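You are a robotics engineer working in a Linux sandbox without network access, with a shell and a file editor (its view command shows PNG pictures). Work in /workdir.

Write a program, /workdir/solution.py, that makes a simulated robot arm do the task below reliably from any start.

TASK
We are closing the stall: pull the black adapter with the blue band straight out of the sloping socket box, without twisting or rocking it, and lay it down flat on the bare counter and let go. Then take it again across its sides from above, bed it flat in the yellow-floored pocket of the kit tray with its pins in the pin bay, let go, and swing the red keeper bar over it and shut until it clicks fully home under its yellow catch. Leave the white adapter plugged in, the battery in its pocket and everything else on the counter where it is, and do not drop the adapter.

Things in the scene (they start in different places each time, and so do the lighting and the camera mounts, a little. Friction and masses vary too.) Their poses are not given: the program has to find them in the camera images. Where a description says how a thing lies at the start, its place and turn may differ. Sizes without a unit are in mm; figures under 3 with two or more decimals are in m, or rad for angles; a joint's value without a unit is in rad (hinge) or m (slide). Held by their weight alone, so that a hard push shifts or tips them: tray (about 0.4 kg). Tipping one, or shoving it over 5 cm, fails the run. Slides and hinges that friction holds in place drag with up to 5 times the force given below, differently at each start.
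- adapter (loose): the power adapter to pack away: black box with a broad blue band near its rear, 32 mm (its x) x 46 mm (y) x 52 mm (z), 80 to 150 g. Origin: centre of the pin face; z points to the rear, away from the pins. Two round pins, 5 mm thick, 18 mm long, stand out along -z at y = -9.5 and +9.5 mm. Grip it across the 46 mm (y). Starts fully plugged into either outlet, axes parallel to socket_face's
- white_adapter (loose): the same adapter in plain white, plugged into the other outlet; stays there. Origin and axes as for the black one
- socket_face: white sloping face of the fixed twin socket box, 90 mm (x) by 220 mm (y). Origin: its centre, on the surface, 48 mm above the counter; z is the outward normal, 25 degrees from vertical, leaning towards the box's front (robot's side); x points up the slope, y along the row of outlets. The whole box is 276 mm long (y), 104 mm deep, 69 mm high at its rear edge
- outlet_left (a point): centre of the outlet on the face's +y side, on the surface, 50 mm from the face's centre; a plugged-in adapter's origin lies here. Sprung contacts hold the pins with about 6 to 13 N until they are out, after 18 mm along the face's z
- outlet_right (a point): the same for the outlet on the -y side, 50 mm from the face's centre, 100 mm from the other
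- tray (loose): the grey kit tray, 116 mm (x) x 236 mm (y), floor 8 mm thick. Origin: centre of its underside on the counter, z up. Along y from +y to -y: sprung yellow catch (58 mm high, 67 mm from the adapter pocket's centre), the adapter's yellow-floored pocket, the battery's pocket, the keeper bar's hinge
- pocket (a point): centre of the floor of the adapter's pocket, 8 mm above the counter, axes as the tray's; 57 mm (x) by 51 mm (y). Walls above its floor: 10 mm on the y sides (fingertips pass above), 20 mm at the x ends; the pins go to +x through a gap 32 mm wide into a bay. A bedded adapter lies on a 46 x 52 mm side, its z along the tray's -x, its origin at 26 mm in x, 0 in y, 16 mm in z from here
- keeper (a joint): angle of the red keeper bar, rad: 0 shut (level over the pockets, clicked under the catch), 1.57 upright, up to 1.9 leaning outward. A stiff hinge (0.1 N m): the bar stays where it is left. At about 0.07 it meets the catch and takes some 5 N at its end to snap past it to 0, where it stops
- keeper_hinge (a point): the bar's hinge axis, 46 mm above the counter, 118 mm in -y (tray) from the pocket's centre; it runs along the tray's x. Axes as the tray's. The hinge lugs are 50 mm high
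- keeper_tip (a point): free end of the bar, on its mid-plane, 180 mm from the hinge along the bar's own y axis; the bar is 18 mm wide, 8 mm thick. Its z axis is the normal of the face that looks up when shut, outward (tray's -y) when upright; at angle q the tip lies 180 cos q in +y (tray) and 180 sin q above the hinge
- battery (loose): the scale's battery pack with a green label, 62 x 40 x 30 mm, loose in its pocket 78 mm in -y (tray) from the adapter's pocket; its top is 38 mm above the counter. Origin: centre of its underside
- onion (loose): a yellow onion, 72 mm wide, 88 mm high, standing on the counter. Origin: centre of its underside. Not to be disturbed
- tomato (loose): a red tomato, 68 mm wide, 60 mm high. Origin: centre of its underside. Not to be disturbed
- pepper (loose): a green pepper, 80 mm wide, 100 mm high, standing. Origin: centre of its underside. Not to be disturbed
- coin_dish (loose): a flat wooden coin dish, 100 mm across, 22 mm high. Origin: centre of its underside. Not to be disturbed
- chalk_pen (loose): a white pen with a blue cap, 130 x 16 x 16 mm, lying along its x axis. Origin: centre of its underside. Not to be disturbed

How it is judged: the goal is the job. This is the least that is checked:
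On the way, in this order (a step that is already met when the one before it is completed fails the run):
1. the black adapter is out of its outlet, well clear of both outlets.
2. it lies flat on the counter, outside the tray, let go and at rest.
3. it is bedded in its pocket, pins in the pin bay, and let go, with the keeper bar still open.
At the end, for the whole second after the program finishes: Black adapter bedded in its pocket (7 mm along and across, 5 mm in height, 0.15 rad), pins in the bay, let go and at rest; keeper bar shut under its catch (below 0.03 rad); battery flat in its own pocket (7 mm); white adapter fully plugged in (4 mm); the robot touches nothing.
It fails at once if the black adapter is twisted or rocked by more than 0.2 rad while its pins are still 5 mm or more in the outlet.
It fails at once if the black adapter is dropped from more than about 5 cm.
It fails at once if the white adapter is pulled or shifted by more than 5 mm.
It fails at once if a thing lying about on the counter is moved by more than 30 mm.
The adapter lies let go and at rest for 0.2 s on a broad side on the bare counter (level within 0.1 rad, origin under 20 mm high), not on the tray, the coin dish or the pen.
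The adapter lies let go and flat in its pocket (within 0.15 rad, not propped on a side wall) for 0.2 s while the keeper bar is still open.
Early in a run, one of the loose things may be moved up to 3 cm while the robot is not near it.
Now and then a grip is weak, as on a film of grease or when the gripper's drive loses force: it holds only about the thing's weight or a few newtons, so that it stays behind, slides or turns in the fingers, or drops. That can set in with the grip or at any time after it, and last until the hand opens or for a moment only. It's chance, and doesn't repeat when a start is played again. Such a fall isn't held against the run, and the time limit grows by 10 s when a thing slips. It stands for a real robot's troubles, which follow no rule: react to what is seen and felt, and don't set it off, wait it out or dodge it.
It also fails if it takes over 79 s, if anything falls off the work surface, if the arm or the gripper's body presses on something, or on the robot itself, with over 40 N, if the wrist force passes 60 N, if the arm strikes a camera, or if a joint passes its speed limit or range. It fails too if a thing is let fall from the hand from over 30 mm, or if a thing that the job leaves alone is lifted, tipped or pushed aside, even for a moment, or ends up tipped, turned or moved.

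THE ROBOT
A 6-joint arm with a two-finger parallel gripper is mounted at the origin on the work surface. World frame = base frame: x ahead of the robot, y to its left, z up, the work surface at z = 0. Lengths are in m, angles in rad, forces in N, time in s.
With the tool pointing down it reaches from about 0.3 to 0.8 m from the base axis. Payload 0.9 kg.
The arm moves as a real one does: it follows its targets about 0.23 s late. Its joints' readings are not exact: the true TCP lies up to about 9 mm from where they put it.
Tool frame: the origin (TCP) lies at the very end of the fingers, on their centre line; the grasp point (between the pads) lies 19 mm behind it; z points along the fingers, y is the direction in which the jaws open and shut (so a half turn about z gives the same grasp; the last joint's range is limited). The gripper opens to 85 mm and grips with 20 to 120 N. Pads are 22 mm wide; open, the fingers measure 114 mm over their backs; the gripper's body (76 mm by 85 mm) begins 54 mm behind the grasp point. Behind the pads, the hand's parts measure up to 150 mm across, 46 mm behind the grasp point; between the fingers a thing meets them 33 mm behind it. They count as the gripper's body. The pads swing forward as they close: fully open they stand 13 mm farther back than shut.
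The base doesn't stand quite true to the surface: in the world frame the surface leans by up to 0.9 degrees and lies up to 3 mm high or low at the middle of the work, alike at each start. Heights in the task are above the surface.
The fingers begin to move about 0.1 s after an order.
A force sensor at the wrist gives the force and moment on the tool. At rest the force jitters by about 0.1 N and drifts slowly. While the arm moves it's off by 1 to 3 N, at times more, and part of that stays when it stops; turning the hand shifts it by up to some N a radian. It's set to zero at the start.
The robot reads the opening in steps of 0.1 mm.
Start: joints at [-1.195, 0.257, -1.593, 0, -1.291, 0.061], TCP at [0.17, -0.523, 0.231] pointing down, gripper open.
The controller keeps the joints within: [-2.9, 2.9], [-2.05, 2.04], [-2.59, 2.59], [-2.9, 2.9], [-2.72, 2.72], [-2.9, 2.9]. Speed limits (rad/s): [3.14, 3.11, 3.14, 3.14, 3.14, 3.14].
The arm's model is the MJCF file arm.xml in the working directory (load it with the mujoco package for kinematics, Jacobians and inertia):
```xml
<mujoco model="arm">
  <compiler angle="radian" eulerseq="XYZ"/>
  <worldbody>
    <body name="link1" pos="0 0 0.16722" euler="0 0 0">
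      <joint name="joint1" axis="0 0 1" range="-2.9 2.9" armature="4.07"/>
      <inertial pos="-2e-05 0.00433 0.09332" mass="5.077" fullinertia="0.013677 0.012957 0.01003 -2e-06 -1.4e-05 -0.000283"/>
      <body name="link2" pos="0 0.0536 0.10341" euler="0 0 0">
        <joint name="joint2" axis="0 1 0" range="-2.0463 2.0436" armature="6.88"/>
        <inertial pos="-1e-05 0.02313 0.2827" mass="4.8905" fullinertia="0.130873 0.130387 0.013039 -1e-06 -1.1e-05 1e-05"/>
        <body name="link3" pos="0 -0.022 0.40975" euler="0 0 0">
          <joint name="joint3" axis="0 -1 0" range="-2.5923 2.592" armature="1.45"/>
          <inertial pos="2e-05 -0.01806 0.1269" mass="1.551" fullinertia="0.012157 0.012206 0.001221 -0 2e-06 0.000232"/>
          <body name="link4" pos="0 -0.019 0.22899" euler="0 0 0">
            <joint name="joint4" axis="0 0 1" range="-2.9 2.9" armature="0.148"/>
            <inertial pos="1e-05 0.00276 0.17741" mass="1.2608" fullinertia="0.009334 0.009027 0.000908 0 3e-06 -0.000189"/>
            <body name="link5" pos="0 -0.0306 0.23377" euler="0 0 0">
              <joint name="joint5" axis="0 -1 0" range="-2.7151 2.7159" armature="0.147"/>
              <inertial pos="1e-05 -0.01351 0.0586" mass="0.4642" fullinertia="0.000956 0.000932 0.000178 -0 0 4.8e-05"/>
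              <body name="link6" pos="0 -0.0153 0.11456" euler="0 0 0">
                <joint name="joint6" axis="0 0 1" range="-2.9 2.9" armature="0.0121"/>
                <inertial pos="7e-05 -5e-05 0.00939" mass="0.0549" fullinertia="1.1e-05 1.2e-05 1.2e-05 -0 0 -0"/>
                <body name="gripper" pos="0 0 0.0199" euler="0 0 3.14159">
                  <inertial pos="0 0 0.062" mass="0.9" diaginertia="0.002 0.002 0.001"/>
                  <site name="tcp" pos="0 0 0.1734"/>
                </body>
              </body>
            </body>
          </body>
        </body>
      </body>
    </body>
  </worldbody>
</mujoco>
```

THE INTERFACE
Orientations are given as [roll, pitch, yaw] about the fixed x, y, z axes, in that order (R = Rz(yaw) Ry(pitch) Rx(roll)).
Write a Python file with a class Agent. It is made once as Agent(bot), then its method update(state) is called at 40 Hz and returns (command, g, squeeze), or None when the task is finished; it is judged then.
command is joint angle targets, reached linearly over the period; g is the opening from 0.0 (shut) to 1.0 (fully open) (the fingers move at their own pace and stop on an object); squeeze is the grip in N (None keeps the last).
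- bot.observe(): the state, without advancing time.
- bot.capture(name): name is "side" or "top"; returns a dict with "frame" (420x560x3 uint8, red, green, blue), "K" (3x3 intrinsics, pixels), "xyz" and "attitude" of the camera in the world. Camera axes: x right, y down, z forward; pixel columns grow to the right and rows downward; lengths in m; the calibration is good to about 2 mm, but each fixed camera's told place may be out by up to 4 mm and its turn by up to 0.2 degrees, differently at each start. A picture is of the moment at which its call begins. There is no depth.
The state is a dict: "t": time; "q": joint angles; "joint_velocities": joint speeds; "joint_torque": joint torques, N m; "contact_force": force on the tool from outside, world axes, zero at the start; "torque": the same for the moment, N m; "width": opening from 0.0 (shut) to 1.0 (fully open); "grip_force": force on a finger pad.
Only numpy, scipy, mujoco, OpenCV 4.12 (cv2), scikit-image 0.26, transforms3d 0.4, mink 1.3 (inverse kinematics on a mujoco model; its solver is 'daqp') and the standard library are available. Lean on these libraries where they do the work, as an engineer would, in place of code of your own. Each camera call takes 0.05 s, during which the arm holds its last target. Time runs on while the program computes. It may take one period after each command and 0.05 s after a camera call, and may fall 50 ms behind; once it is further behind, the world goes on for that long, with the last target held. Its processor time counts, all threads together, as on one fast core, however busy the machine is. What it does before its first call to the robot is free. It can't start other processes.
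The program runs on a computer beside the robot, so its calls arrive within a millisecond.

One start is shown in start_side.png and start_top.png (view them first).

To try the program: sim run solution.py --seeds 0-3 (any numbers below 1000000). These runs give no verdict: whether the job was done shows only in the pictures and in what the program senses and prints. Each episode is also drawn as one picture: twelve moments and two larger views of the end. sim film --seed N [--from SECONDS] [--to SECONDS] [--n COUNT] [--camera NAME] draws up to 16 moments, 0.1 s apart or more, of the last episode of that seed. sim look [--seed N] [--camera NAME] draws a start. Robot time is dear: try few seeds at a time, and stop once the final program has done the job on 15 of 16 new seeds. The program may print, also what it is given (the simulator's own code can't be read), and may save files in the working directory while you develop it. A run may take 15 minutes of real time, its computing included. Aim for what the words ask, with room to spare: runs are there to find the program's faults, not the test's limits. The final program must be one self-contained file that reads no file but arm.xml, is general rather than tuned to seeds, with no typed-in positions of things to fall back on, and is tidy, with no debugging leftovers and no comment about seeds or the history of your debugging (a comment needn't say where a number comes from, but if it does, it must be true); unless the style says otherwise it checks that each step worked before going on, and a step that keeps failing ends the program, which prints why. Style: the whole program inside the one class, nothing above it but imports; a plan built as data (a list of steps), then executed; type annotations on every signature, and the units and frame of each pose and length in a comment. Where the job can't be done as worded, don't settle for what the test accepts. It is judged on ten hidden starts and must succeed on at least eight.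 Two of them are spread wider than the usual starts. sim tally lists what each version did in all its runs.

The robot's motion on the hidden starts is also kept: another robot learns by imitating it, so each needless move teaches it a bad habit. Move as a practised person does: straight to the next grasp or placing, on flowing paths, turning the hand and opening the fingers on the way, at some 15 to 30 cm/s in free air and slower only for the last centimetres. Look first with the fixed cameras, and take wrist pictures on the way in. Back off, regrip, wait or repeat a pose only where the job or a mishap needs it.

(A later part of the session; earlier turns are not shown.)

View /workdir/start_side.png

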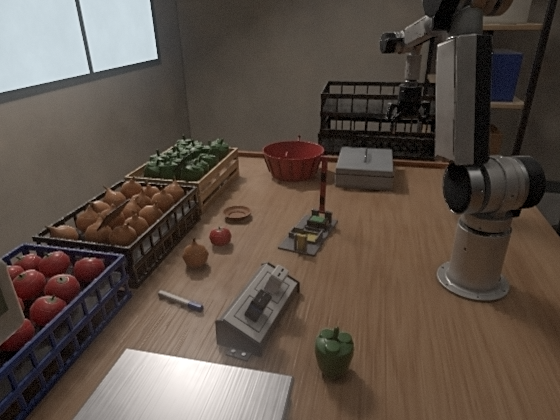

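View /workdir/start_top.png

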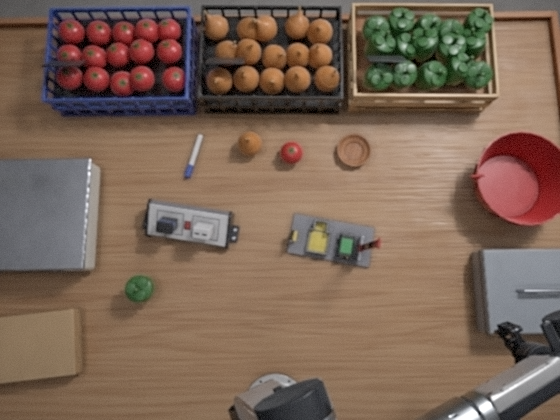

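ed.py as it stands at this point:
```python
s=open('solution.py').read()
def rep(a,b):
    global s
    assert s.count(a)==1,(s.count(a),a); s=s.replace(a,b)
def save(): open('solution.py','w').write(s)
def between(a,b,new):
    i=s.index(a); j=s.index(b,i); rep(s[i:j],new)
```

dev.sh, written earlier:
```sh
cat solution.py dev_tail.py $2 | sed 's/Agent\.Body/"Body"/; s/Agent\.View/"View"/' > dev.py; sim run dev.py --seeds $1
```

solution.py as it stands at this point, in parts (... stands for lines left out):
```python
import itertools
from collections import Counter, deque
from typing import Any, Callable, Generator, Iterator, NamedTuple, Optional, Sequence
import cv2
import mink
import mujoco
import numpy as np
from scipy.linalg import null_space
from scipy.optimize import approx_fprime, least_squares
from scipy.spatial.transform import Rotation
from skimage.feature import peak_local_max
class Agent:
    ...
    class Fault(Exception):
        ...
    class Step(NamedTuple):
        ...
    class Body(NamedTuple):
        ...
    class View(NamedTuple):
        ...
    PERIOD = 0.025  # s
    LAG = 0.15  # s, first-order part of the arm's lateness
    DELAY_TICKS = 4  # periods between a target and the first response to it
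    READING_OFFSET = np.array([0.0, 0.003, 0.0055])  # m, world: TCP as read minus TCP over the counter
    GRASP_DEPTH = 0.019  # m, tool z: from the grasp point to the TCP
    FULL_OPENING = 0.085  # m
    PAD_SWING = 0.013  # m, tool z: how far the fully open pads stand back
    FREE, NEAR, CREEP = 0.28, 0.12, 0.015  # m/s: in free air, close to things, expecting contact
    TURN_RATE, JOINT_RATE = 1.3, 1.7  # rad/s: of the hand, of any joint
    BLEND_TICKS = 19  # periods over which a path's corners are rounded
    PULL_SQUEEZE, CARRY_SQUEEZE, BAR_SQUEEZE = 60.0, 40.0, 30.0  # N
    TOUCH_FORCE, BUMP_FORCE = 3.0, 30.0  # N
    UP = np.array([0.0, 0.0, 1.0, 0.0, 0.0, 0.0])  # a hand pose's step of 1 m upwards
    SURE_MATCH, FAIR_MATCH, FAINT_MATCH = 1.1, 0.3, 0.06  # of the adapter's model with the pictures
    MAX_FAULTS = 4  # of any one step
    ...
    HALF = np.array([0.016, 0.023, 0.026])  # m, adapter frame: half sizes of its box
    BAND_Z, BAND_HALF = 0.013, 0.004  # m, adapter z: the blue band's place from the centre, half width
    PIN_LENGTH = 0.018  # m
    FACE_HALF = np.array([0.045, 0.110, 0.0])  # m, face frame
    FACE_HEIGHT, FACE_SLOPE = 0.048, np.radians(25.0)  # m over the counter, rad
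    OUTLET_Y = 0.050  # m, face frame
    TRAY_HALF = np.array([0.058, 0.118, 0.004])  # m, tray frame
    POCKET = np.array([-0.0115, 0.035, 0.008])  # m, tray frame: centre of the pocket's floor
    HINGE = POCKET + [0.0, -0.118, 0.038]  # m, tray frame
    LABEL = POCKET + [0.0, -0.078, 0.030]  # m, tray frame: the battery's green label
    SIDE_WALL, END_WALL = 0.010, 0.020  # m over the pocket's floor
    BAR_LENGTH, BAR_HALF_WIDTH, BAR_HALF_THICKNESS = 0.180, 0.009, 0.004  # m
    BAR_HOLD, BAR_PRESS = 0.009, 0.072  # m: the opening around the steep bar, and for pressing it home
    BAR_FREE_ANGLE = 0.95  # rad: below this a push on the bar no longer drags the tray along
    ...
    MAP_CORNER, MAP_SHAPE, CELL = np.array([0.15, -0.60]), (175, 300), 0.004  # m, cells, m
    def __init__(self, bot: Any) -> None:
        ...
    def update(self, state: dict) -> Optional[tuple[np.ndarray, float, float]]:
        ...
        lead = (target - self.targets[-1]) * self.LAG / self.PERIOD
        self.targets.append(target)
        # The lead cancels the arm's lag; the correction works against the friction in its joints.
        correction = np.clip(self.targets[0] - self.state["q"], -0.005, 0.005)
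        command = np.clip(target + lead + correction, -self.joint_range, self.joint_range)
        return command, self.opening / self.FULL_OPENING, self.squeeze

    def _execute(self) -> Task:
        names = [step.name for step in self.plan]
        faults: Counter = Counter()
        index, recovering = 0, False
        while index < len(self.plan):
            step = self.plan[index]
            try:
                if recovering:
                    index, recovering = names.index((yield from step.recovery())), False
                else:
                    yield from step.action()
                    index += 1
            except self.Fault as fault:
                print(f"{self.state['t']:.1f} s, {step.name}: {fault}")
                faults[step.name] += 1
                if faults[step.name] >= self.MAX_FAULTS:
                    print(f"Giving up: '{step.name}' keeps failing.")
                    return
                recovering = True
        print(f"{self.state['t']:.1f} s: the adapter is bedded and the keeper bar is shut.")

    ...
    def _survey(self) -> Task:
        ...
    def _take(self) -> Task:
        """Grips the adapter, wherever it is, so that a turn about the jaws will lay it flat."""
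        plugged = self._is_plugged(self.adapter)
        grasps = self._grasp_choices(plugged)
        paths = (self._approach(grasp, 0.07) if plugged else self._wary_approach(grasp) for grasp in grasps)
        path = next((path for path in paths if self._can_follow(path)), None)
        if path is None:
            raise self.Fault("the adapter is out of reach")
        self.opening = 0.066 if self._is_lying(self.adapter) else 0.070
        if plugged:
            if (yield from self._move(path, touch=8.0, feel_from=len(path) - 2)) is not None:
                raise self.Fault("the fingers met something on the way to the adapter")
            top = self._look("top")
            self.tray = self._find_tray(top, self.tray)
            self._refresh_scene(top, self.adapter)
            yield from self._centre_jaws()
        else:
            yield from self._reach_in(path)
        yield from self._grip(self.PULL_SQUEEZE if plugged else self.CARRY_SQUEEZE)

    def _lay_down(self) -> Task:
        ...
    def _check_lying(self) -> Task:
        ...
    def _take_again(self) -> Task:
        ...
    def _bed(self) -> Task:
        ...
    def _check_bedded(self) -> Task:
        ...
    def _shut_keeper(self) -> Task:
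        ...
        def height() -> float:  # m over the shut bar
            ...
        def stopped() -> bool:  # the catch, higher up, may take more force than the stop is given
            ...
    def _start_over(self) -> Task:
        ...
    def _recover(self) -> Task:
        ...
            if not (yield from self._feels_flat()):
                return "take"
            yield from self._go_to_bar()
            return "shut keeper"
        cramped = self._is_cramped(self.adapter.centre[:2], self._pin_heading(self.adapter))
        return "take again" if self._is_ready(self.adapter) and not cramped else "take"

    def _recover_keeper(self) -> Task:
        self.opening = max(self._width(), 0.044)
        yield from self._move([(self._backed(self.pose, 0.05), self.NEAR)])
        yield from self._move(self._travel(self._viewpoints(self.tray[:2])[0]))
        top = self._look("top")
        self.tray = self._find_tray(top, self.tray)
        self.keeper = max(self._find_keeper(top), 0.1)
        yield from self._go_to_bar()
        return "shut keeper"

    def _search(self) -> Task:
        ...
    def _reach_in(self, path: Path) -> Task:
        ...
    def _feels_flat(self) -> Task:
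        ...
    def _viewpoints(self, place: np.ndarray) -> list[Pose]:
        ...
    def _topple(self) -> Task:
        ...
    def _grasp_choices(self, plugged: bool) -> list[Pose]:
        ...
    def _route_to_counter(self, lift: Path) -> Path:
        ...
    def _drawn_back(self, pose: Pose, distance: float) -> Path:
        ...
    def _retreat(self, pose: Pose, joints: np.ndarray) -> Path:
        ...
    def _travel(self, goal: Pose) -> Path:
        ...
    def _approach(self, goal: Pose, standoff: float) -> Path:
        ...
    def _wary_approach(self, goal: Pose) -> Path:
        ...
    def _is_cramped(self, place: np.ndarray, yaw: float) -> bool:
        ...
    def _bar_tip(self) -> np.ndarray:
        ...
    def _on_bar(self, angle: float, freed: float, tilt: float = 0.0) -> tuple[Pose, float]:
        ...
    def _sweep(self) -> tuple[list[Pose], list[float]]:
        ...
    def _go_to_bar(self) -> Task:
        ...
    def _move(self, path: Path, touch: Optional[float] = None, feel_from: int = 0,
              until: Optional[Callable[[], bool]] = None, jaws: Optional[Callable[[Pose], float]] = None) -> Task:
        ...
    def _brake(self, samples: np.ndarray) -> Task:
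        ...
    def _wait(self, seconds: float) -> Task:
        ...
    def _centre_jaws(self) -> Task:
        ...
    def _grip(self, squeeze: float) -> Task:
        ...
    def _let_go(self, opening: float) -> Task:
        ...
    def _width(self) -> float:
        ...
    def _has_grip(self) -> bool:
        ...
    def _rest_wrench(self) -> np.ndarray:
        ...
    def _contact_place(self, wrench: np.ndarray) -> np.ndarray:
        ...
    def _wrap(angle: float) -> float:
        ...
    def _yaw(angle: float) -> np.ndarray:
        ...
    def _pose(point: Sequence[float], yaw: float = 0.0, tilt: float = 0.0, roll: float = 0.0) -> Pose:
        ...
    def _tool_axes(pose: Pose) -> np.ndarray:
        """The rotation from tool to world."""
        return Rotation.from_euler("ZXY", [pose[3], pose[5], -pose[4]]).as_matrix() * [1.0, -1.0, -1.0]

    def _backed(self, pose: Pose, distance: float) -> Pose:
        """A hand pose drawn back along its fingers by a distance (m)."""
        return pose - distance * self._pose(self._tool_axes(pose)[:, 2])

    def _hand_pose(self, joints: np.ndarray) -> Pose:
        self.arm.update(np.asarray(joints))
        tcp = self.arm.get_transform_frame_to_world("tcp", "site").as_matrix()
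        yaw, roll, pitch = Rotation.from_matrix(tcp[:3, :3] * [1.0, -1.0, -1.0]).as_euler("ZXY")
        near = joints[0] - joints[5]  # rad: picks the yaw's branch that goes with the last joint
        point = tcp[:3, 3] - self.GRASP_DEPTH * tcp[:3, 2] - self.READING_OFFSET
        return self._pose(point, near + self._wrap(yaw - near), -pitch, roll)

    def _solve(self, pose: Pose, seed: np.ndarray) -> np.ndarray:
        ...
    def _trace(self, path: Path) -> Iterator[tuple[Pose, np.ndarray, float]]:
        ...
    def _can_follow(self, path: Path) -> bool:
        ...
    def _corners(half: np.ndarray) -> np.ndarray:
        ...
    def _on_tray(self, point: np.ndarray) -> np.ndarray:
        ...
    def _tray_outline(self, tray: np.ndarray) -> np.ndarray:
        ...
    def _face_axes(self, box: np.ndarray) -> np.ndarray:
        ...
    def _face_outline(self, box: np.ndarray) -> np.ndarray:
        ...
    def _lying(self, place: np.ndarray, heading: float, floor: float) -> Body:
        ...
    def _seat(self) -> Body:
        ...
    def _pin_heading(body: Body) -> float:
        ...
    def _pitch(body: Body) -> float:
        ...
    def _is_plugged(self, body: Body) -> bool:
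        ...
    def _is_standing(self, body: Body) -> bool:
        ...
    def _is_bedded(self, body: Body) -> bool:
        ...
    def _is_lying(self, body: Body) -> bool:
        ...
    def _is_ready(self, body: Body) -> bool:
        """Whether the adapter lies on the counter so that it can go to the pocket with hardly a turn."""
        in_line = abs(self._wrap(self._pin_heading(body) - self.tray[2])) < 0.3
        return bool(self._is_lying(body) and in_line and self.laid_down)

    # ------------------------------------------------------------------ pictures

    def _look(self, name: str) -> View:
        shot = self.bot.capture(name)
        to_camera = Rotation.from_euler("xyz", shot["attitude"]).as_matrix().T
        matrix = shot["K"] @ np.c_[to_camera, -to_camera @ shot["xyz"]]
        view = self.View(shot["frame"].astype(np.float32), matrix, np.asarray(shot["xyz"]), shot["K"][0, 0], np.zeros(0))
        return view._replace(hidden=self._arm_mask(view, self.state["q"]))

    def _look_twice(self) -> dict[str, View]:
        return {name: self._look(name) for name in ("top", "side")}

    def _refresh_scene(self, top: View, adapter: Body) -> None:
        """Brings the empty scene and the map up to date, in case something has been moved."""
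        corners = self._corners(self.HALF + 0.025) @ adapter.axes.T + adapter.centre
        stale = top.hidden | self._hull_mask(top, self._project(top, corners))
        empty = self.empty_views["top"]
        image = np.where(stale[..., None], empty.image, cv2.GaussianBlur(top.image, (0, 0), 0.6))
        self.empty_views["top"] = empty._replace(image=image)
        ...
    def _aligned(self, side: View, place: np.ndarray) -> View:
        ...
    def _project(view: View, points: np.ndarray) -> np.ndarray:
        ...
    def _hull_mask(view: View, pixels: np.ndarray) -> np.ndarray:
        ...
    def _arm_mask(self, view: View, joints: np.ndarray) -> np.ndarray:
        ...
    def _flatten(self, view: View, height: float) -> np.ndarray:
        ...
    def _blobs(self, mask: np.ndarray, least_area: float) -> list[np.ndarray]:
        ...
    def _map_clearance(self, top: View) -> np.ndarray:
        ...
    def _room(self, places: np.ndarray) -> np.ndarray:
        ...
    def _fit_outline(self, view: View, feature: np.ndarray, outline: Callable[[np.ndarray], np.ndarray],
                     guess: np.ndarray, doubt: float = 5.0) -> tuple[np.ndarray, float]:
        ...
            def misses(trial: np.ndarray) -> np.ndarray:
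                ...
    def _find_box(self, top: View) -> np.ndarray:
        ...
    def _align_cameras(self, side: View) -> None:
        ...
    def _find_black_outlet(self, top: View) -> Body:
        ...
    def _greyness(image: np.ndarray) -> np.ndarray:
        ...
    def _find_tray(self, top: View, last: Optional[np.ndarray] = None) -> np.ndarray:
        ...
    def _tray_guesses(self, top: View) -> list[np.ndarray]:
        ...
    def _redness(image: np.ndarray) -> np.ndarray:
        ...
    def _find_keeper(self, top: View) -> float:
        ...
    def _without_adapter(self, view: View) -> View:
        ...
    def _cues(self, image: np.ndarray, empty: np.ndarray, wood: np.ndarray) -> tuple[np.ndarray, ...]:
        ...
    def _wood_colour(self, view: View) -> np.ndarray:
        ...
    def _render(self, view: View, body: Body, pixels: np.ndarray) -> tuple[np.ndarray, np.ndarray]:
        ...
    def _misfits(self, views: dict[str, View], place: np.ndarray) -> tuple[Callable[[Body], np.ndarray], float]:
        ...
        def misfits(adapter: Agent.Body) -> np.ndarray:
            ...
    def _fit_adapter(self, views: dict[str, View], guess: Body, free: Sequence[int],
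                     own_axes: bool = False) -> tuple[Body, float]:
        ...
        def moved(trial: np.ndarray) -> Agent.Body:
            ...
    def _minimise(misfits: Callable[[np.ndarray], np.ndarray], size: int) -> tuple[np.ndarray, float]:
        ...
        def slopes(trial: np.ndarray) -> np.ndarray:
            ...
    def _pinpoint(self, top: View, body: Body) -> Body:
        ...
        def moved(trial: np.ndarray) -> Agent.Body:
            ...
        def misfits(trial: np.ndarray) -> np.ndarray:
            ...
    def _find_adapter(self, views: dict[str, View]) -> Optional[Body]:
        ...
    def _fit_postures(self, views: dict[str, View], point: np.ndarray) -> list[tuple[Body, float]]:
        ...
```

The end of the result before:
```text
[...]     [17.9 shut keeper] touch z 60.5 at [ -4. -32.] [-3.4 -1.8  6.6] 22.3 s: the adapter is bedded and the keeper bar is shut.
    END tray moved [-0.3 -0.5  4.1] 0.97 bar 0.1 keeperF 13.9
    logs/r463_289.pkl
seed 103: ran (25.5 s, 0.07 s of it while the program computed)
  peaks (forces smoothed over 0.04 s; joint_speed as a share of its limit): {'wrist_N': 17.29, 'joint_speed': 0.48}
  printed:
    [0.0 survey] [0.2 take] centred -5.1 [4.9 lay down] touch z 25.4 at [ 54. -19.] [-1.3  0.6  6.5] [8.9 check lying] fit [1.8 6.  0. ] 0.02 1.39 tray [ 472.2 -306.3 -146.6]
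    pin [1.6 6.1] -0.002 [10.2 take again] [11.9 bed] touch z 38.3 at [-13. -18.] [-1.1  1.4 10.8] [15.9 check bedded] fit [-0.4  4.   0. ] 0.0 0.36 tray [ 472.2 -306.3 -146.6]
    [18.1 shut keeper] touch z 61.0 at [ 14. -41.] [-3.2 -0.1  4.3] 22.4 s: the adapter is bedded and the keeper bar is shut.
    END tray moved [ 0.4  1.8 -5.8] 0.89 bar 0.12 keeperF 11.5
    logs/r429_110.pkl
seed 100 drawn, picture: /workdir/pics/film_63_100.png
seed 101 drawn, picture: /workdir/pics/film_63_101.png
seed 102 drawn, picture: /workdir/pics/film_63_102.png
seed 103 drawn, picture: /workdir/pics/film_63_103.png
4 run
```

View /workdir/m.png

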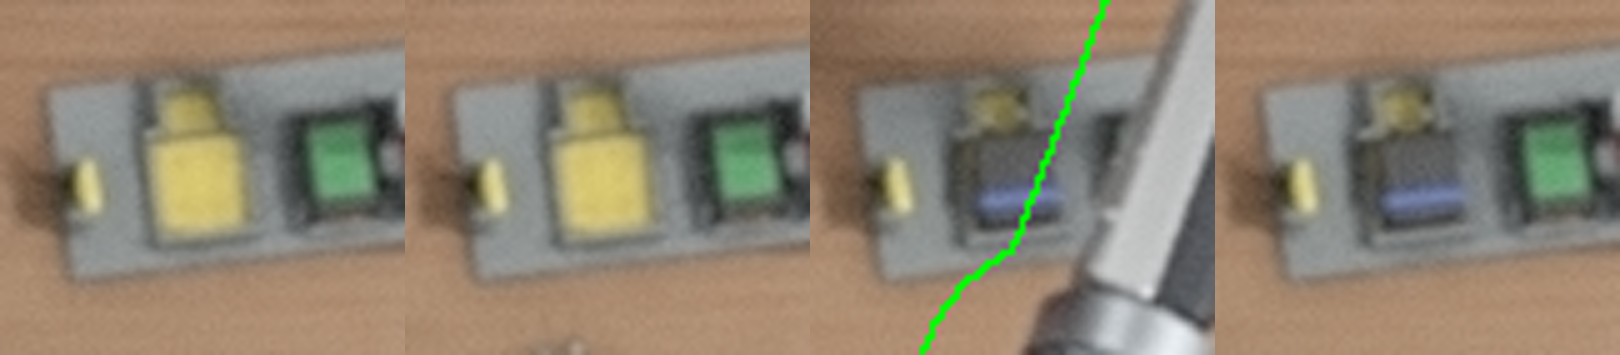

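```bash
cd /workdir && awk 'length>120{print FILENAME": "FNR": "length}' solution.py; python -m pyflakes solution.py 2>&1 | head; python - <<'E'
import ast,re
s=open('solution.py').read(); t=ast.parse(s)
for n in ast.walk(t):
    if isinstance(n,ast.FunctionDef):
        if n.returns is None or any(a.annotation is None and a.arg!='self' for a in n.args.args): print('annot',n.name)
        if len(re.findall(r'\b'+n.name+r'\b',s))<2: print('unused',n.name)
        if not ast.get_docstring(n): print('nodoc',n.name,end='; ')
print()
for c in set(re.findall(r'\b[A-Z][A-Z_]{2,}\b',s)):
    if len(re.findall(r'\b'+c+r'\b',s))<2: print('const',c)
for c in set(re.findall(r'self\.([a-z_]+)',s)):
    if len(re.findall(r'self\.'+c+r'\b',s))<2 and c[0]!='_': print('attr',c)
for n in t.body[:-1]:
    for a in n.names:
        if len(re.findall(r'\b'+a.name+r'\b',s))<2: print('import',a.name)
E
grep -n -i "seed" solution.py
```

View /workdir/pics/film_63_101.png

```text
solution.py: 829: 121
unused __init__
nodoc __init__; nodoc update; nodoc _execute; nodoc _start_over; nodoc _recover_keeper; nodoc _wait; nodoc _has_grip; nodoc _wrap; nodoc _yaw; nodoc _hand_pose; nodoc _is_plugged; nodoc _is_standing; nodoc _is_bedded; nodoc _is_lying; nodoc _look; nodoc _look_twice; nodoc _wood_colour; nodoc height; nodoc stopped; nodoc misfits; nodoc moved; nodoc slopes; nodoc moved; nodoc misfits; nodoc misses; 
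const INTER_CUBIC
const INTER_NEAREST
const WARP_INVERSE_MAP
const MORPH_OPEN
const BORDER_REPLICATE
const INTER_LINEAR
const CC_STAT_AREA
const MORPH_CLOSE
import numpy
729:    def _solve(self, pose: Pose, seed: np.ndarray) -> np.ndarray:
730:        """The joint angles for a hand pose, near a seed."""
734:        self.arm.update(seed)
```

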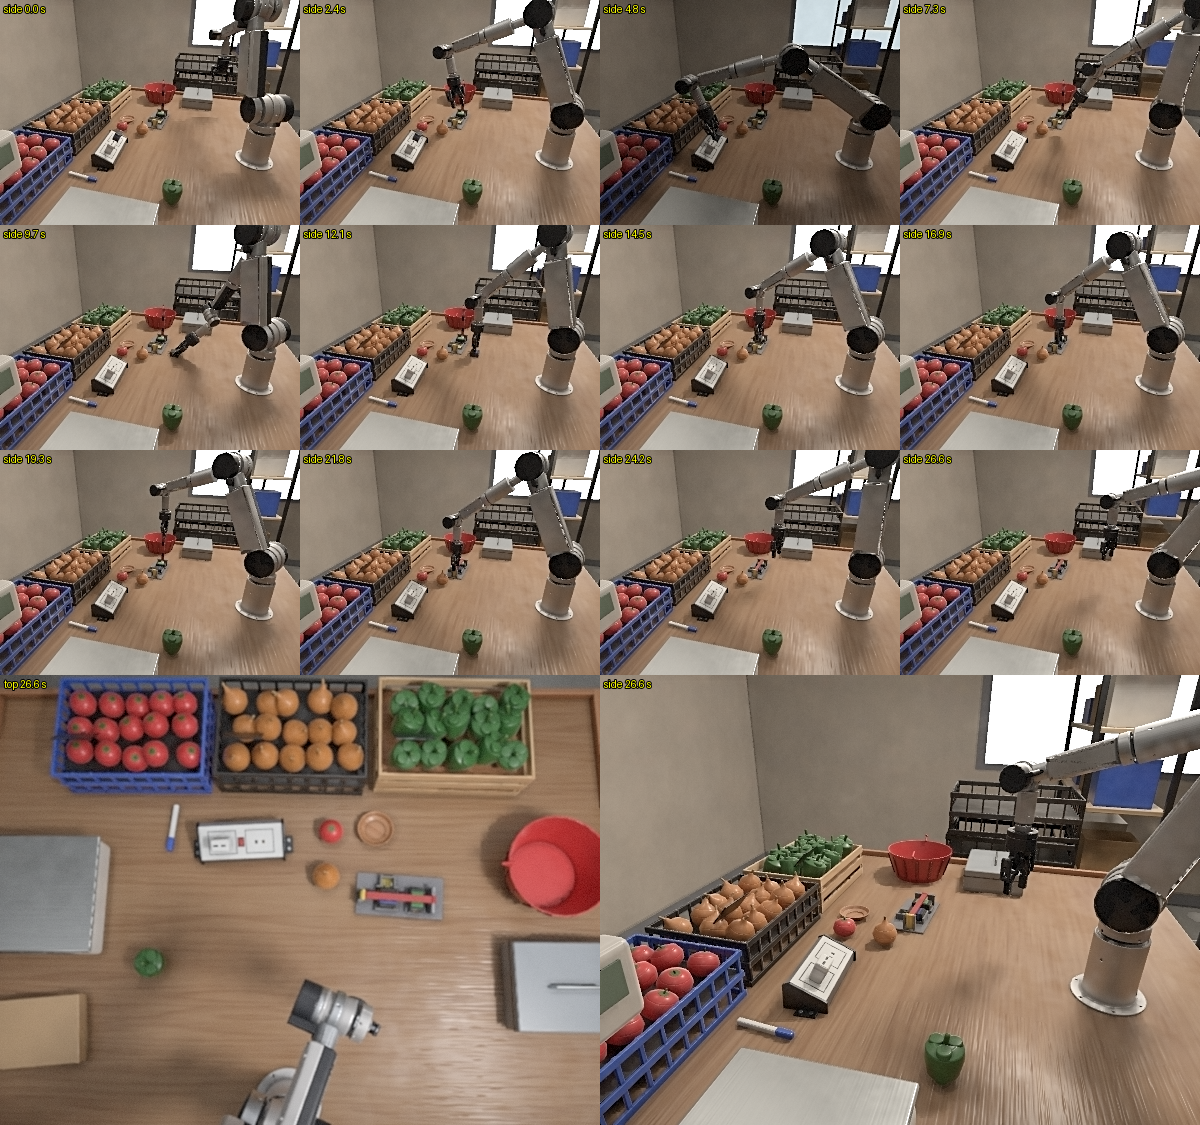

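```bash
cd /workdir && python - <<'E'
import pickle,glob,numpy as np
for f in sorted(glob.glob('logs/*.pkl')):
    try: L,P=pickle.load(open(f,'rb'))[:2]
    except Exception as e: continue
    t=[p for p in P if p[0]=='top']
    if not t: continue
    a=t[0][1]['frame'].astype(float)+1
    print(f,' '.join(f"{p[2]['t']:.0f}:"+'/'.join('%.2f'%v for v in np.median(((p[1]['frame']+1.)/a)[::4,::4],axis=(0,1))[[0,2]]) for p in t[1:]))
E
sim film --seed 101 --from 3 --to 7 --n 12 --camera top
```

```text
picture: /workdir/pics/part_2_101.png
Traceback (most recent call last):
  File "<stdin>", line 5, in <module>
KeyError: 0
```

```bash
cd /workdir && python - <<'E'
import pickle,glob,numpy as np
for f in sorted(glob.glob('logs/*.pkl')):
  try:
    L,P=pickle.load(open(f,'rb'))[:2]
    t=[p for p in P if p[0]=='top']
    a=t[0][1]['frame'].astype(float)+1
    print(f,' '.join(f"{p[2]['t']:.0f}:"+'/'.join('%.2f'%v for v in np.median(((p[1]['frame']+1.)/a)[::4,::4],axis=(0,1))[[0,2]]) for p in t[1:]))
  except Exception as e: print(f,'skip')
E
```

View /workdir/pics/part_2_101.png

```text
logs/e5851.pkl skip
logs/e5853.pkl skip
logs/e5856.pkl skip
logs/e8674.pkl skip
logs/e8675.pkl skip
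logs/e8676.pkl skip
logs/e8681.pkl skip
logs/r429_110.pkl 4:1.06/1.07 10:1.02/1.02 18:1.02/1.02 24:1.00/1.00 24:1.00/1.00
logs/r447_291.pkl 4:1.07/1.07 10:1.04/1.05 18:1.01/1.01 22:1.03/1.04
logs/r449_305.pkl 4:1.07/1.08 10:1.02/1.02 18:1.01/1.01 22:1.01/1.01
logs/r452_171.pkl 4:1.03/1.03 10:1.00/1.00 16:1.00/1.00 26:1.00/1.00 29:1.00/1.00 39:1.01/1.00 46:0.99/1.00 50:1.01/1.01
logs/r463_289.pkl 4:1.03/1.03 10:1.02/1.02 18:1.02/1.02 24:1.01/1.00 24:1.01/1.00
logs/r465_214.pkl 4:1.04/1.05 10:1.01/1.02 22:1.01/1.01 30:1.01/1.01 34:1.01/1.01
logs/r469_296.pkl 5:1.03/1.04 10:1.02/1.02 21:1.02/1.02 38:1.03/1.03 42:1.01/1.02
logs/r499_150.pkl 4:1.08/1.09 10:1.02/1.02 14:1.01/1.02 27:1.01/1.01 36:1.03/1.03 42:1.01/1.01 42:1.01/1.01
logs/r502_234.pkl 5:0.97/0.97 10:0.98/0.98 30:0.99/1.00 34:0.99/0.99
logs/r502_324.pkl 4:1.00/1.00 10:1.01/1.01 17:1.00/1.00 21:1.01/1.01
logs/r513_203.pkl 4:1.04/1.04 11:1.02/1.02 18:1.02/1.02 23:1.01/1.02
logs/r516_301.pkl 4:1.03/1.04 10:1.02/1.02 16:1.01/1.01 22:1.02/1.02 28:1.00/1.00 28:1.00/1.00
logs/r528_166.pkl 4:1.09/1.09 10:1.03/1.03 27:1.02/1.02 31:1.02/1.02
logs/r534_138.pkl 4:1.00/1.00 8:1.00/1.00 10:0.99/0.99 19:1.00/1.00 27:1.02/1.02 31:1.01/1.02
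logs/r539_222.pkl 4:1.07/1.08 7:1.03/1.03 9:1.01/1.01 18:1.02/1.02 26:1.01/1.01 30:1.01/1.02
logs/r542_298.pkl 4:1.02/1.02 10:1.01/1.02 16:1.01/1.01 26:1.01/1.01 34:1.02/1.02 36:1.01/1.01 43:1.02/1.02 45:1.01/1.01 51:1.02/1.02 54:1.01/1.01 60:1.02/1.02 62:1.01/1.01 62:1.01/1.01
logs/r545_244.pkl 4:1.07/1.08 7:1.03/1.03 9:1.01/1.01 18:1.01/1.01 27:1.03/1.03 36:1.01/1.02 43:1.01/1.01 43:1.01/1.01
logs/r565_173.pkl 4:1.04/1.04 10:1.01/1.01 27:1.00/1.00 30:1.00/1.00
logs/r581_227.pkl 5:1.02/1.02 8:1.03/1.03 9:1.00/1.00 19:1.01/1.01 28:1.02/1.02 35:1.03/1.03 42:1.01/1.01 42:1.01/1.01
logs/r583_264.pkl 5:1.05/1.06 11:1.03/1.03 19:1.01/1.02 25:1.00/1.01 25:1.01/1.01
logs/r596_171.pkl 4:1.08/1.09 7:1.06/1.07 9:1.08/1.09 15:1.03/1.04 23:1.03/1.03 27:1.05/1.05
logs/r630_135.pkl 4:0.99/1.00 10:1.02/1.02 27:1.03/1.03 31:1.02/1.03
logs/r674_135.pkl 4:1.01/1.01 11:0.99/0.99 19:1.01/1.02 25:0.98/0.98 25:0.98/0.98
```

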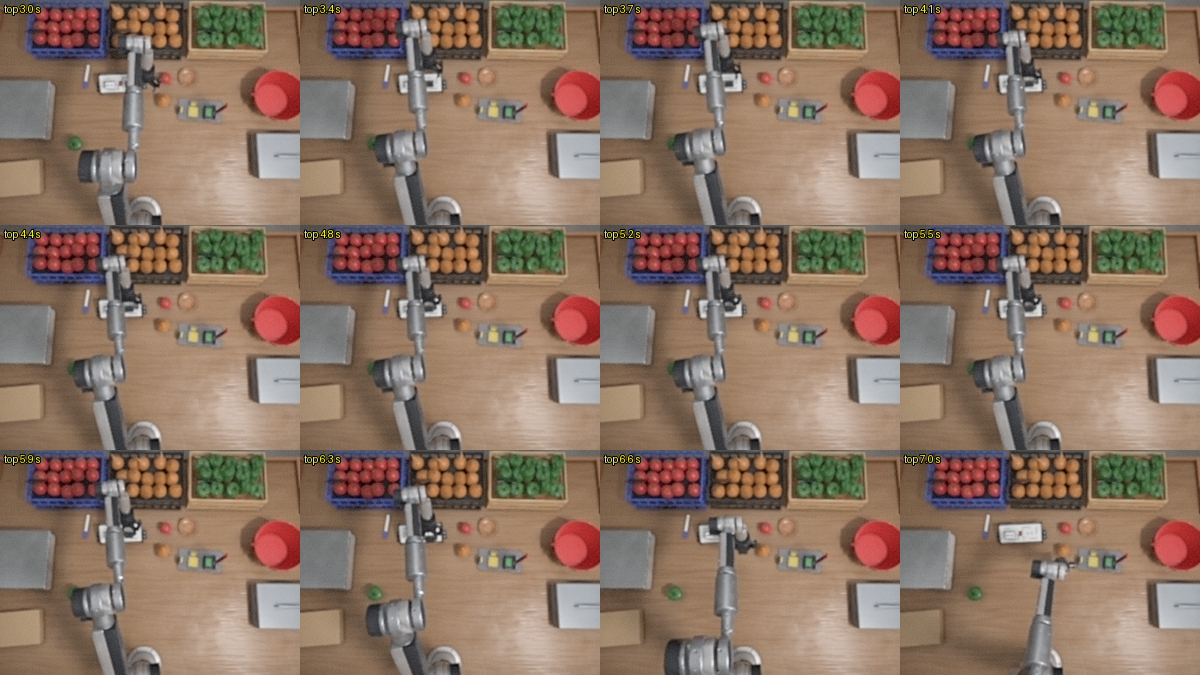

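```bash
cd /workdir && python - <<'E'
from ed import *
between('    def _look(self','    def _look_twice','''    def _look(self, name: str) -> View:
        """A camera's picture, brought to the exposure of its first one."""
        shot = self.bot.capture(name)
        image = shot["frame"].astype(np.float32)
        if name in self.empty_views:
            image *= np.median((self.empty_views[name].image[::8, ::8] + 1.0) / (image[::8, ::8] + 1.0), axis=(0, 1))
        to_camera = Rotation.from_euler("xyz", shot["attitude"]).as_matrix().T
        matrix = shot["K"] @ np.c_[to_camera, -to_camera @ shot["xyz"]]
        view = self.View(image, matrix, np.asarray(shot["xyz"]), shot["K"][0, 0], np.zeros(0))
        return view._replace(hidden=self._arm_mask(view, self.state["q"]))

''')
import ed
ed.s=ed.s.replace('_look_twice','_look_with_both')
rep('''pose: Pose, seed: np.ndarray) -> np.ndarray:
        """The joint angles for a hand pose, near a seed."""''','''pose: Pose, near: np.ndarray) -> np.ndarray:
        """The joint angles (rad) for a hand pose, near given ones."""''')
rep('self.arm.update(seed)','self.arm.update(near)')
rep('''    def _execute(self) -> Task:
''','''    def _execute(self) -> Task:
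        """Runs the plan; after a fault the step's recovery decides where to go on."""
''')
rep('''    def _recover_keeper(self) -> Task:
''','''    def _recover_keeper(self) -> Task:
        """Draws back, finds the tray and the bar anew, and returns to the bar."""
''')
rep('''    def _hand_pose(self, joints: np.ndarray) -> Pose:
''','''    def _hand_pose(self, joints: np.ndarray) -> Pose:
        """The hand pose at given joint angles (rad)."""
''')
rep('''        """Grips the adapter, wherever it is, so that a turn about the jaws will lay it flat."""''','''        """Grips the adapter, wherever it is, so that a turn about the jaws will lay it flat."""''')
save()
E
awk 'length>120{print FNR": "length}' solution.py; sim run solution.py --seeds 200-205
```

```text
seed 200: ran (24.37 s, 0.07 s of it while the program computed)
  peaks (forces smoothed over 0.04 s; joint_speed as a share of its limit): {'wrist_N': 15.43, 'joint_speed': 0.53}
  printed:
    23.1 s: the adapter is bedded and the keeper bar is shut.
seed 201: ran (23.98 s, 0.08 s of it while the program computed)
  peaks (forces smoothed over 0.04 s; joint_speed as a share of its limit): {'wrist_N': 18.96, 'joint_speed': 0.44}
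  printed:
    22.7 s: the adapter is bedded and the keeper bar is shut.
seed 202: ran (24.02 s, 0.07 s of it while the program computed)
  peaks (forces smoothed over 0.04 s; joint_speed as a share of its limit): {'wrist_N': 24.33, 'joint_speed': 0.51}
  printed:
    22.7 s: the adapter is bedded and the keeper bar is shut.
seed 203: ran (27.28 s, 0.18 s of it while the program computed)
  peaks (forces smoothed over 0.04 s; joint_speed as a share of its limit): {'wrist_N': 16.38, 'joint_speed': 0.57}
  printed:
    26.0 s: the adapter is bedded and the keeper bar is shut.
seed 204: ran (24.75 s, 0.07 s of it while the program computed)
  peaks (forces smoothed over 0.04 s; joint_speed as a share of its limit): {'wrist_N': 13.86, 'joint_speed': 0.49}
  printed:
    23.4 s: the adapter is bedded and the keeper bar is shut.
seed 205: ran (23.92 s, 0.07 s of it while the program computed)
  peaks (forces smoothed over 0.04 s; joint_speed as a share of its limit): {'wrist_N': 12.89, 'joint_speed': 0.47}
  printed:
    22.6 s: the adapter is bedded and the keeper bar is shut.
seed 200 drawn, picture: /workdir/pics/film_69_200.png
seed 201 drawn, picture: /workdir/pics/film_69_201.png
seed 202 drawn, picture: /workdir/pics/film_69_202.png
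seed 203 drawn, picture: /workdir/pics/film_69_203.png
seed 204 drawn, picture: /workdir/pics/film_69_204.png
seed 205 drawn, picture: /workdir/pics/film_69_205.png
6 run
```

```bash
cd /workdir && cat > ends.py <<'E'
import cv2,sys,numpy as np
ims=[]
for f in sys.argv[1:]:
    im=cv2.imread(f)[675:]
    t=cv2.resize(im[100:300,120:500],None,fx=1.5,fy=1.5,interpolation=cv2.INTER_CUBIC); s=cv2.resize(im[170:370,780:1020],None,fx=1.5,fy=1.5,interpolation=cv2.INTER_CUBIC)
    r=np.hstack([t,s]); cv2.putText(r,f[-7:-4],(5,20),0,.7,(0,255,255),2); ims.append(r)
cv2.imwrite('m.png',np.vstack([np.hstack(ims[i:i+2]) for i in range(0,len(ims),2)]))
E
python ends.py pics/film_69_20[0-5].png
```

View /workdir/m.png

View /workdir/pics/film_69_203.png

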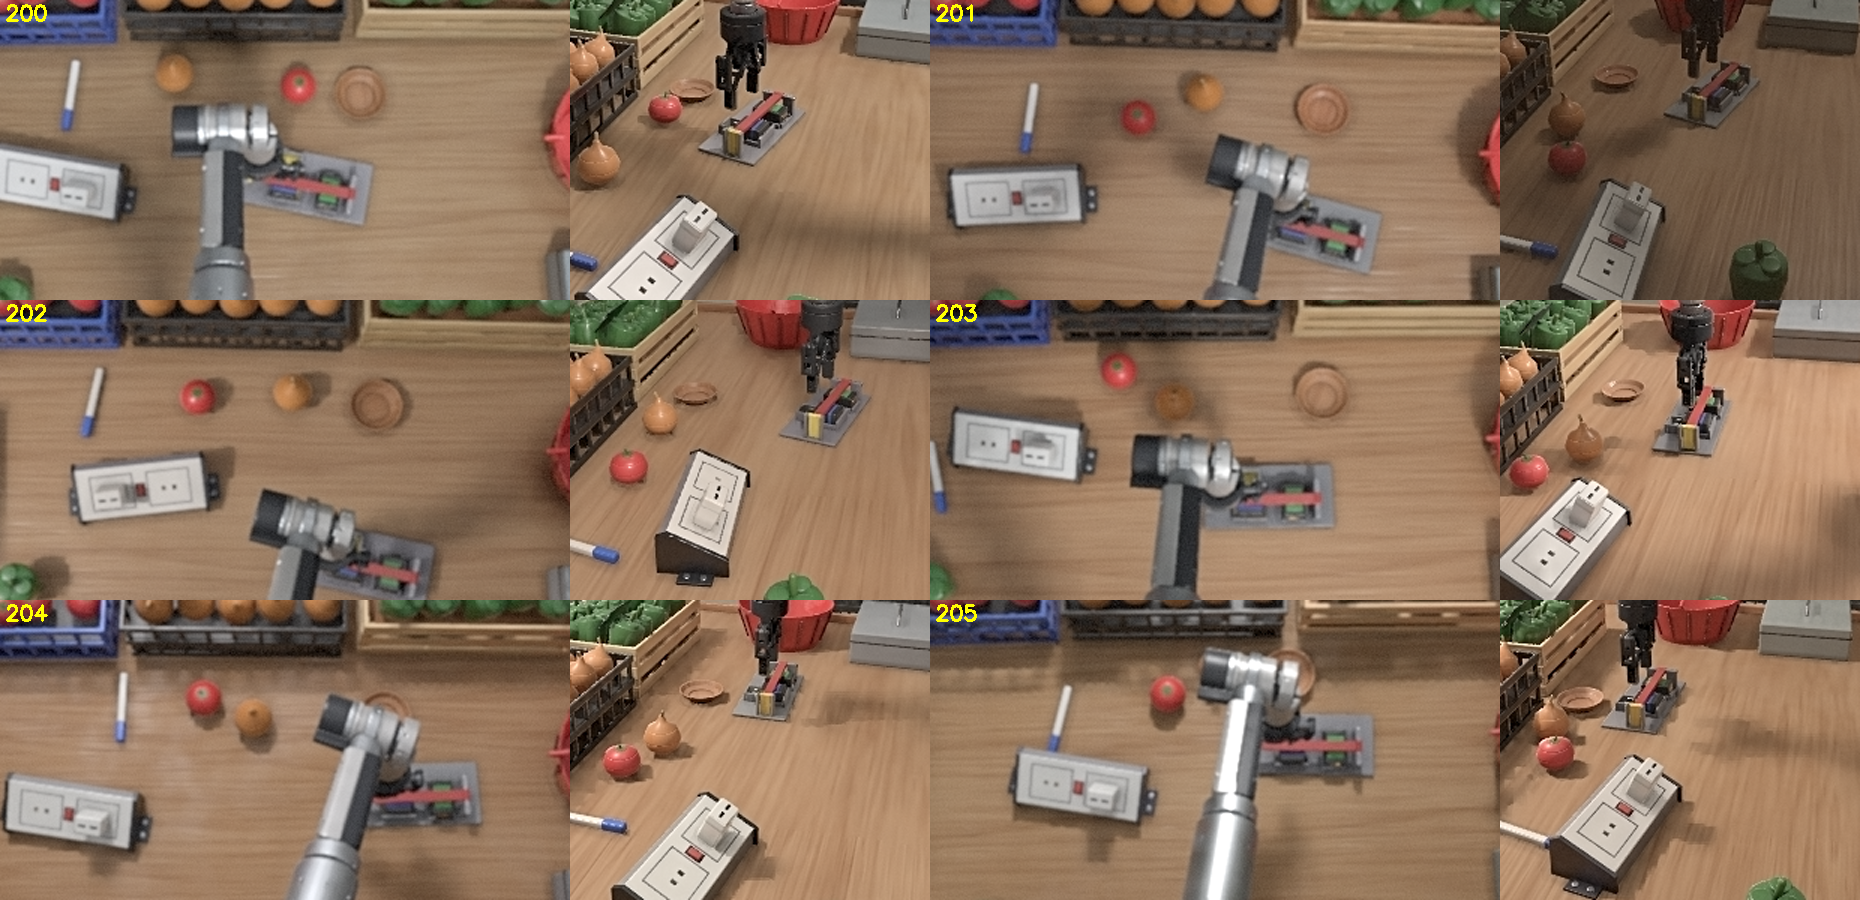

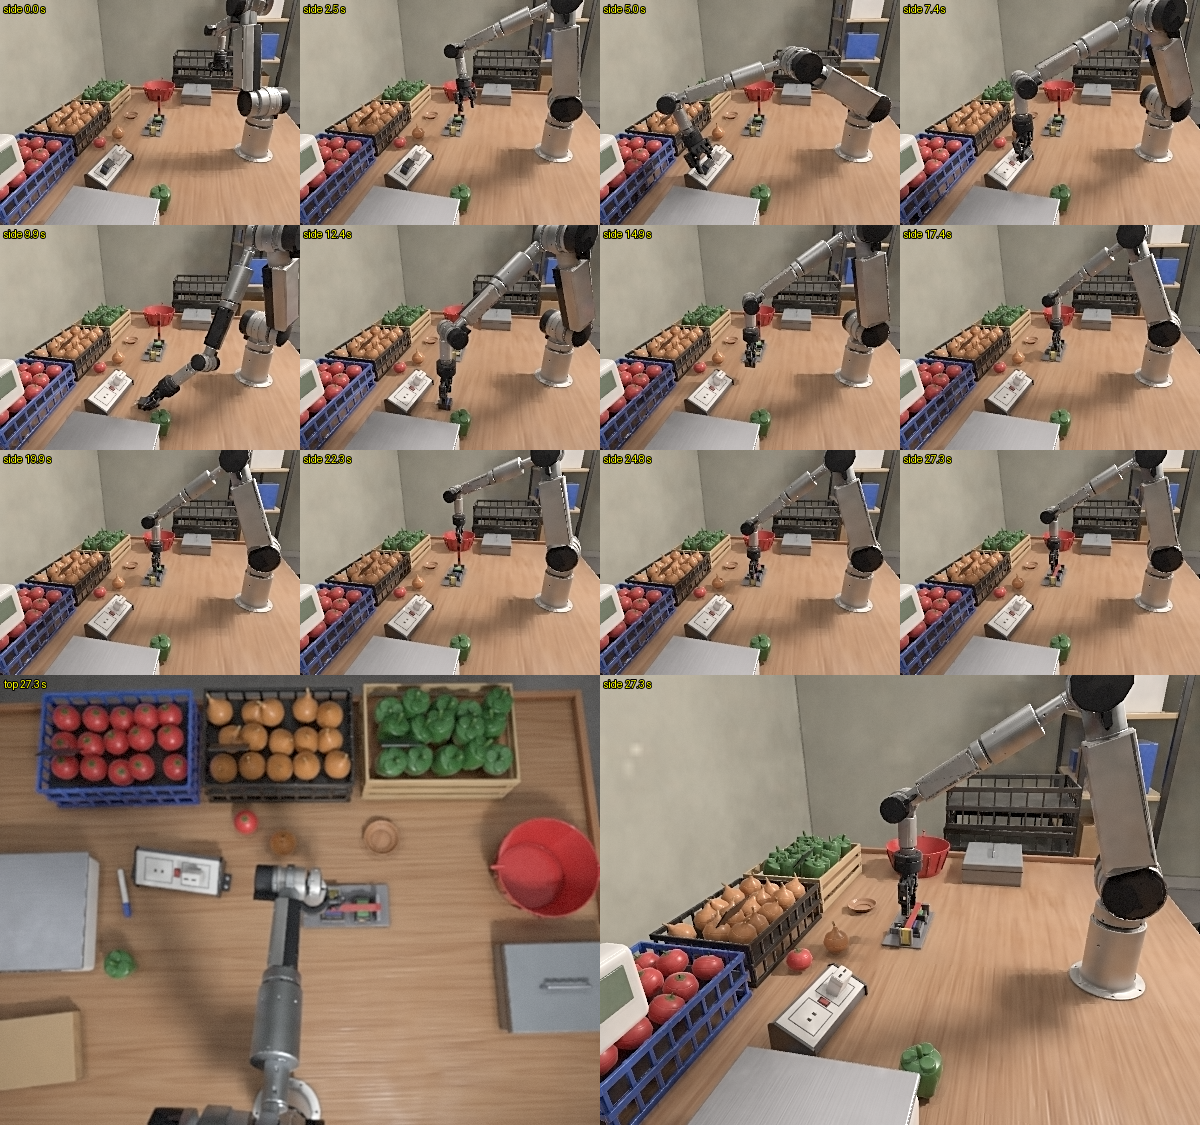

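```bash
cd /workdir && sim film --seed 203 --from 0 --to 13.5 --n 4 --camera top; sim tally | tail -3; cat ov.py | head -30; sed -n 1,25p off.py
```

```text
picture: /workdir/pics/part_3_203.png
version 31, dev_16.py: 1 runs, on seeds 16; peak wrist force 24 N, highest fall 47 mm, largest shift of a thing to be left alone 0 mm
version 32, dev.py: 4 runs, on seeds 100-103; peak wrist force 26 N, highest fall 0 mm, largest shift of a thing to be left alone 0 mm
version 33, solution.py as it stands: 6 runs, on seeds 200-205; peak wrist force 24 N, highest fall 0 mm, largest shift of a thing to be left alone 0 mm
from off import *
from scipy.spatial.transform import Rotation
def crop(a,v,c,polys,r=(60,45),k=3):
    u=a._project(v,c).astype(int); im=cv2.getRectSubPix(v.image.astype(np.uint8),(2*r[0]+1,2*r[1]+1),u.astype(float).tolist())
    im=cv2.resize(im,None,fx=k,fy=k,interpolation=cv2.INTER_CUBIC)
    for P in polys:
        p=((a._project(v,P)-u+r+.5)*k-.5); cv2.polylines(im,[cv2.convexHull((p*16).astype(np.int32))],True,(0,255,255),1,cv2.LINE_AA,4)
    return im
def bar(a):
    s=a._corners(np.array([.009,0,.004])); b=np.vstack([s,s+[0,.18,0]])
    return np.array([a._on_tray(p) for p in b@Rotation.from_euler('x',a.keeper).as_matrix().T+a.HINGE])
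if __name__=='__main__':
  R=[]
  for i in map(int,sys.argv[1:]):
    d=pickle.load(open(f'data/{i}.pkl','rb')); a=Agent(Bot(d,d['st'])); next(a._survey()); t,s=a.empty_views.values()
    h=a._on_tray(a.HINGE+[0,0,.05])
    R.append(np.hstack([crop(a,t,np.r_[a.box[:2],.05],[a._face_outline(a.box)]),crop(a,t,h,[bar(a),a._tray_outline(a.tray)]),crop(a,s,h,[bar(a),a._tray_outline(a.tray)]),crop(a,t,h,[])]))
    print(i,a.keeper)
  cv2.imwrite('m.png',np.vstack(R)[...,::-1])
import pickle,cv2,numpy as np,time,sys
from solution import Agent
np.set_printoptions(suppress=True,linewidth=200,precision=3)
class Bot:
    def __init__(s,d,st): s.d=d; s.st=st
    def observe(s): return s.st
    def capture(s,n): return s.d[n][0]
if __name__=='__main__':
  T=[]
  for i in range(14):
    d=pickle.load(open(f'data/{i}.pkl','rb')); a=Agent(Bot(d,d['st'])); t=time.process_time(); next(a._survey()); t1=time.process_time()
    g=a._grasp_choices(True); ok=[a._trace(a._approach(x,.07))[2] for x in g]; G=g[ok.index(True)]
    p=a._approach(G,.07); P,tt,_=a._trace(p)
    q=a.targets[-1]
    for x in P: q=a._solve(x,q)[0]
    a.pose=a.grasp=G; a.targets.append(q); t2=time.process_time(); out=np.r_[a.outlet.axes[:,2],0,0]
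    path=a._route_to_counter([(G+.085*out,.1)]); t3=time.process_time(); S=path[-1][0]
    print(i,a.box,a.tray,round(a.keeper,2),a.side_shift,ok,S,f'{t1-t:.2f} {t3-t2:.2f} {tt[-1]:.1f}',a._fit_adapter(a.empty_views,a.outlet,(2,),True)[1])
    im=a._flatten(a.empty_views['top'],0); im[a.clearance==0]=im[a.clearance==0]*.5+[0,0,127]; im=im.astype(np.uint8).copy()
    c=((S[:2]-a.MAP_CORNER)/a.CELL).astype(int); cv2.circle(im,(int(c[1]),int(c[0])),7,(255,0,0),-1); T.append(im[::-1,::-1])
  T+=[T[0]*0]*2
  cv2.imwrite('m.png',cv2.resize(np.vstack([np.hstack(T[i*4:i*4+4]) for i in range(4)])[...,::-1],None,fx=1.4,fy=1.4))
```

View /workdir/pics/part_3_203.png

```bash
cd /workdir && sh dev.sh 203 | head -12
```

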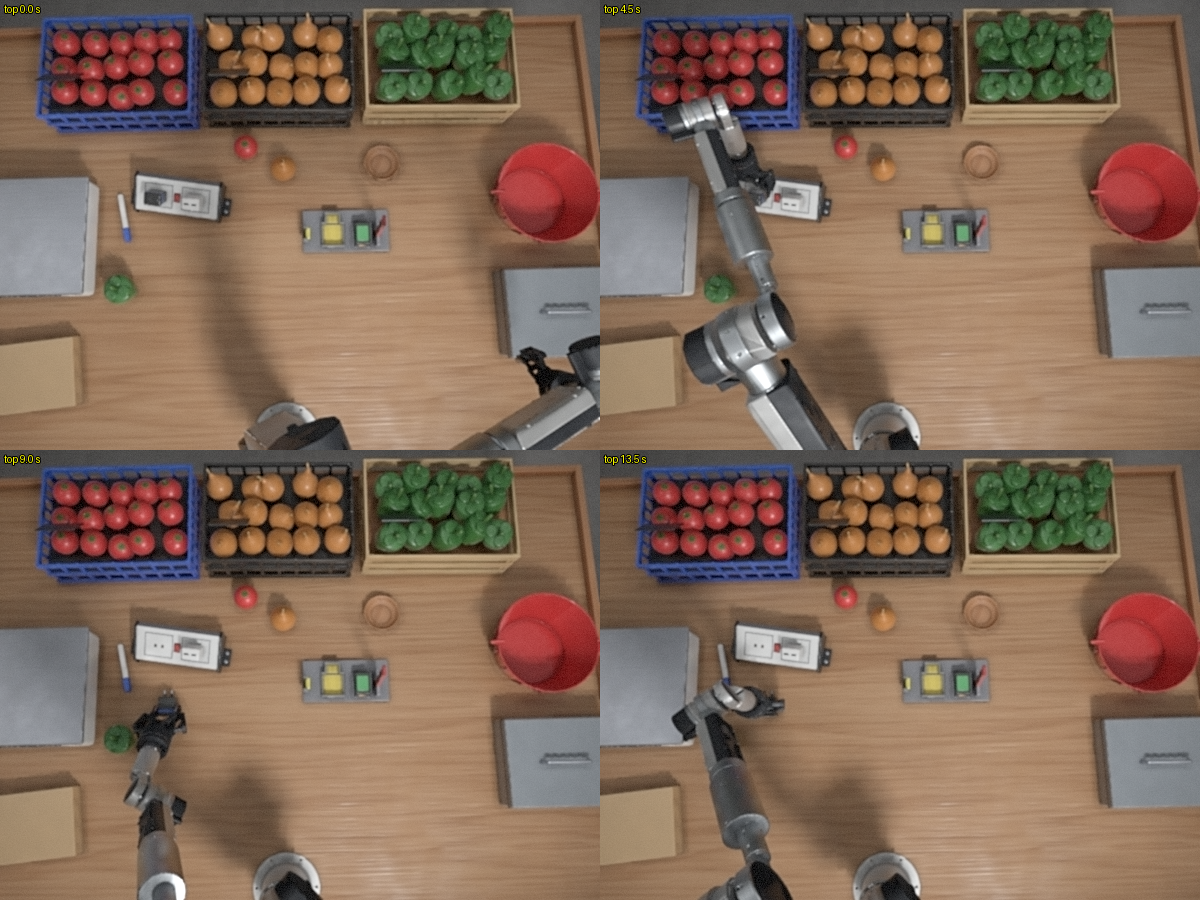

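```text
seed 203: ran (30.38 s, 0.16 s of it while the program computed)
  peaks (forces smoothed over 0.04 s; joint_speed as a share of its limit): {'wrist_N': 18.42, 'joint_speed': 0.57}
  printed:
    [0.0 survey] [0.2 take] centred -2.8 [5.8 lay down] touch z 20.6 at [114.  16.] [-1.6 -0.   6.9] [10.1 check lying] fit [3.8 2.5 0. ] -0.009 1.57 tray [ 527.7 -166.5   -4.2]
    pin [3.5 4.3] 0.024 [11.6 take again] [13.3 bed] touch z 57.8 at [-32.  -7.] [0.5 0.2 4.8] touch z 57.3 at [18. 19.] [ 0.2 -0.1  3.9] touch z 38.0 at [ -4. -18.] [-2.2  2.1 17.1] [20.7 check bedded] fit [0.4 5.8 0. ] 0.0 0.1 tray [ 527.7 -166.5   -4.2]
    [22.9 shut keeper] touch z 60.6 at [15. 11.] [-2.  -1.7  3.7] 27.2 s: the adapter is bedded and the keeper bar is shut.
    END tray moved [-1.5  0.7  4.1] 0.95 bar 0.22 keeperF 10.0
    logs/r621_285.pkl
seed 203 drawn, picture: /workdir/pics/film_70_203.png
1 run
```

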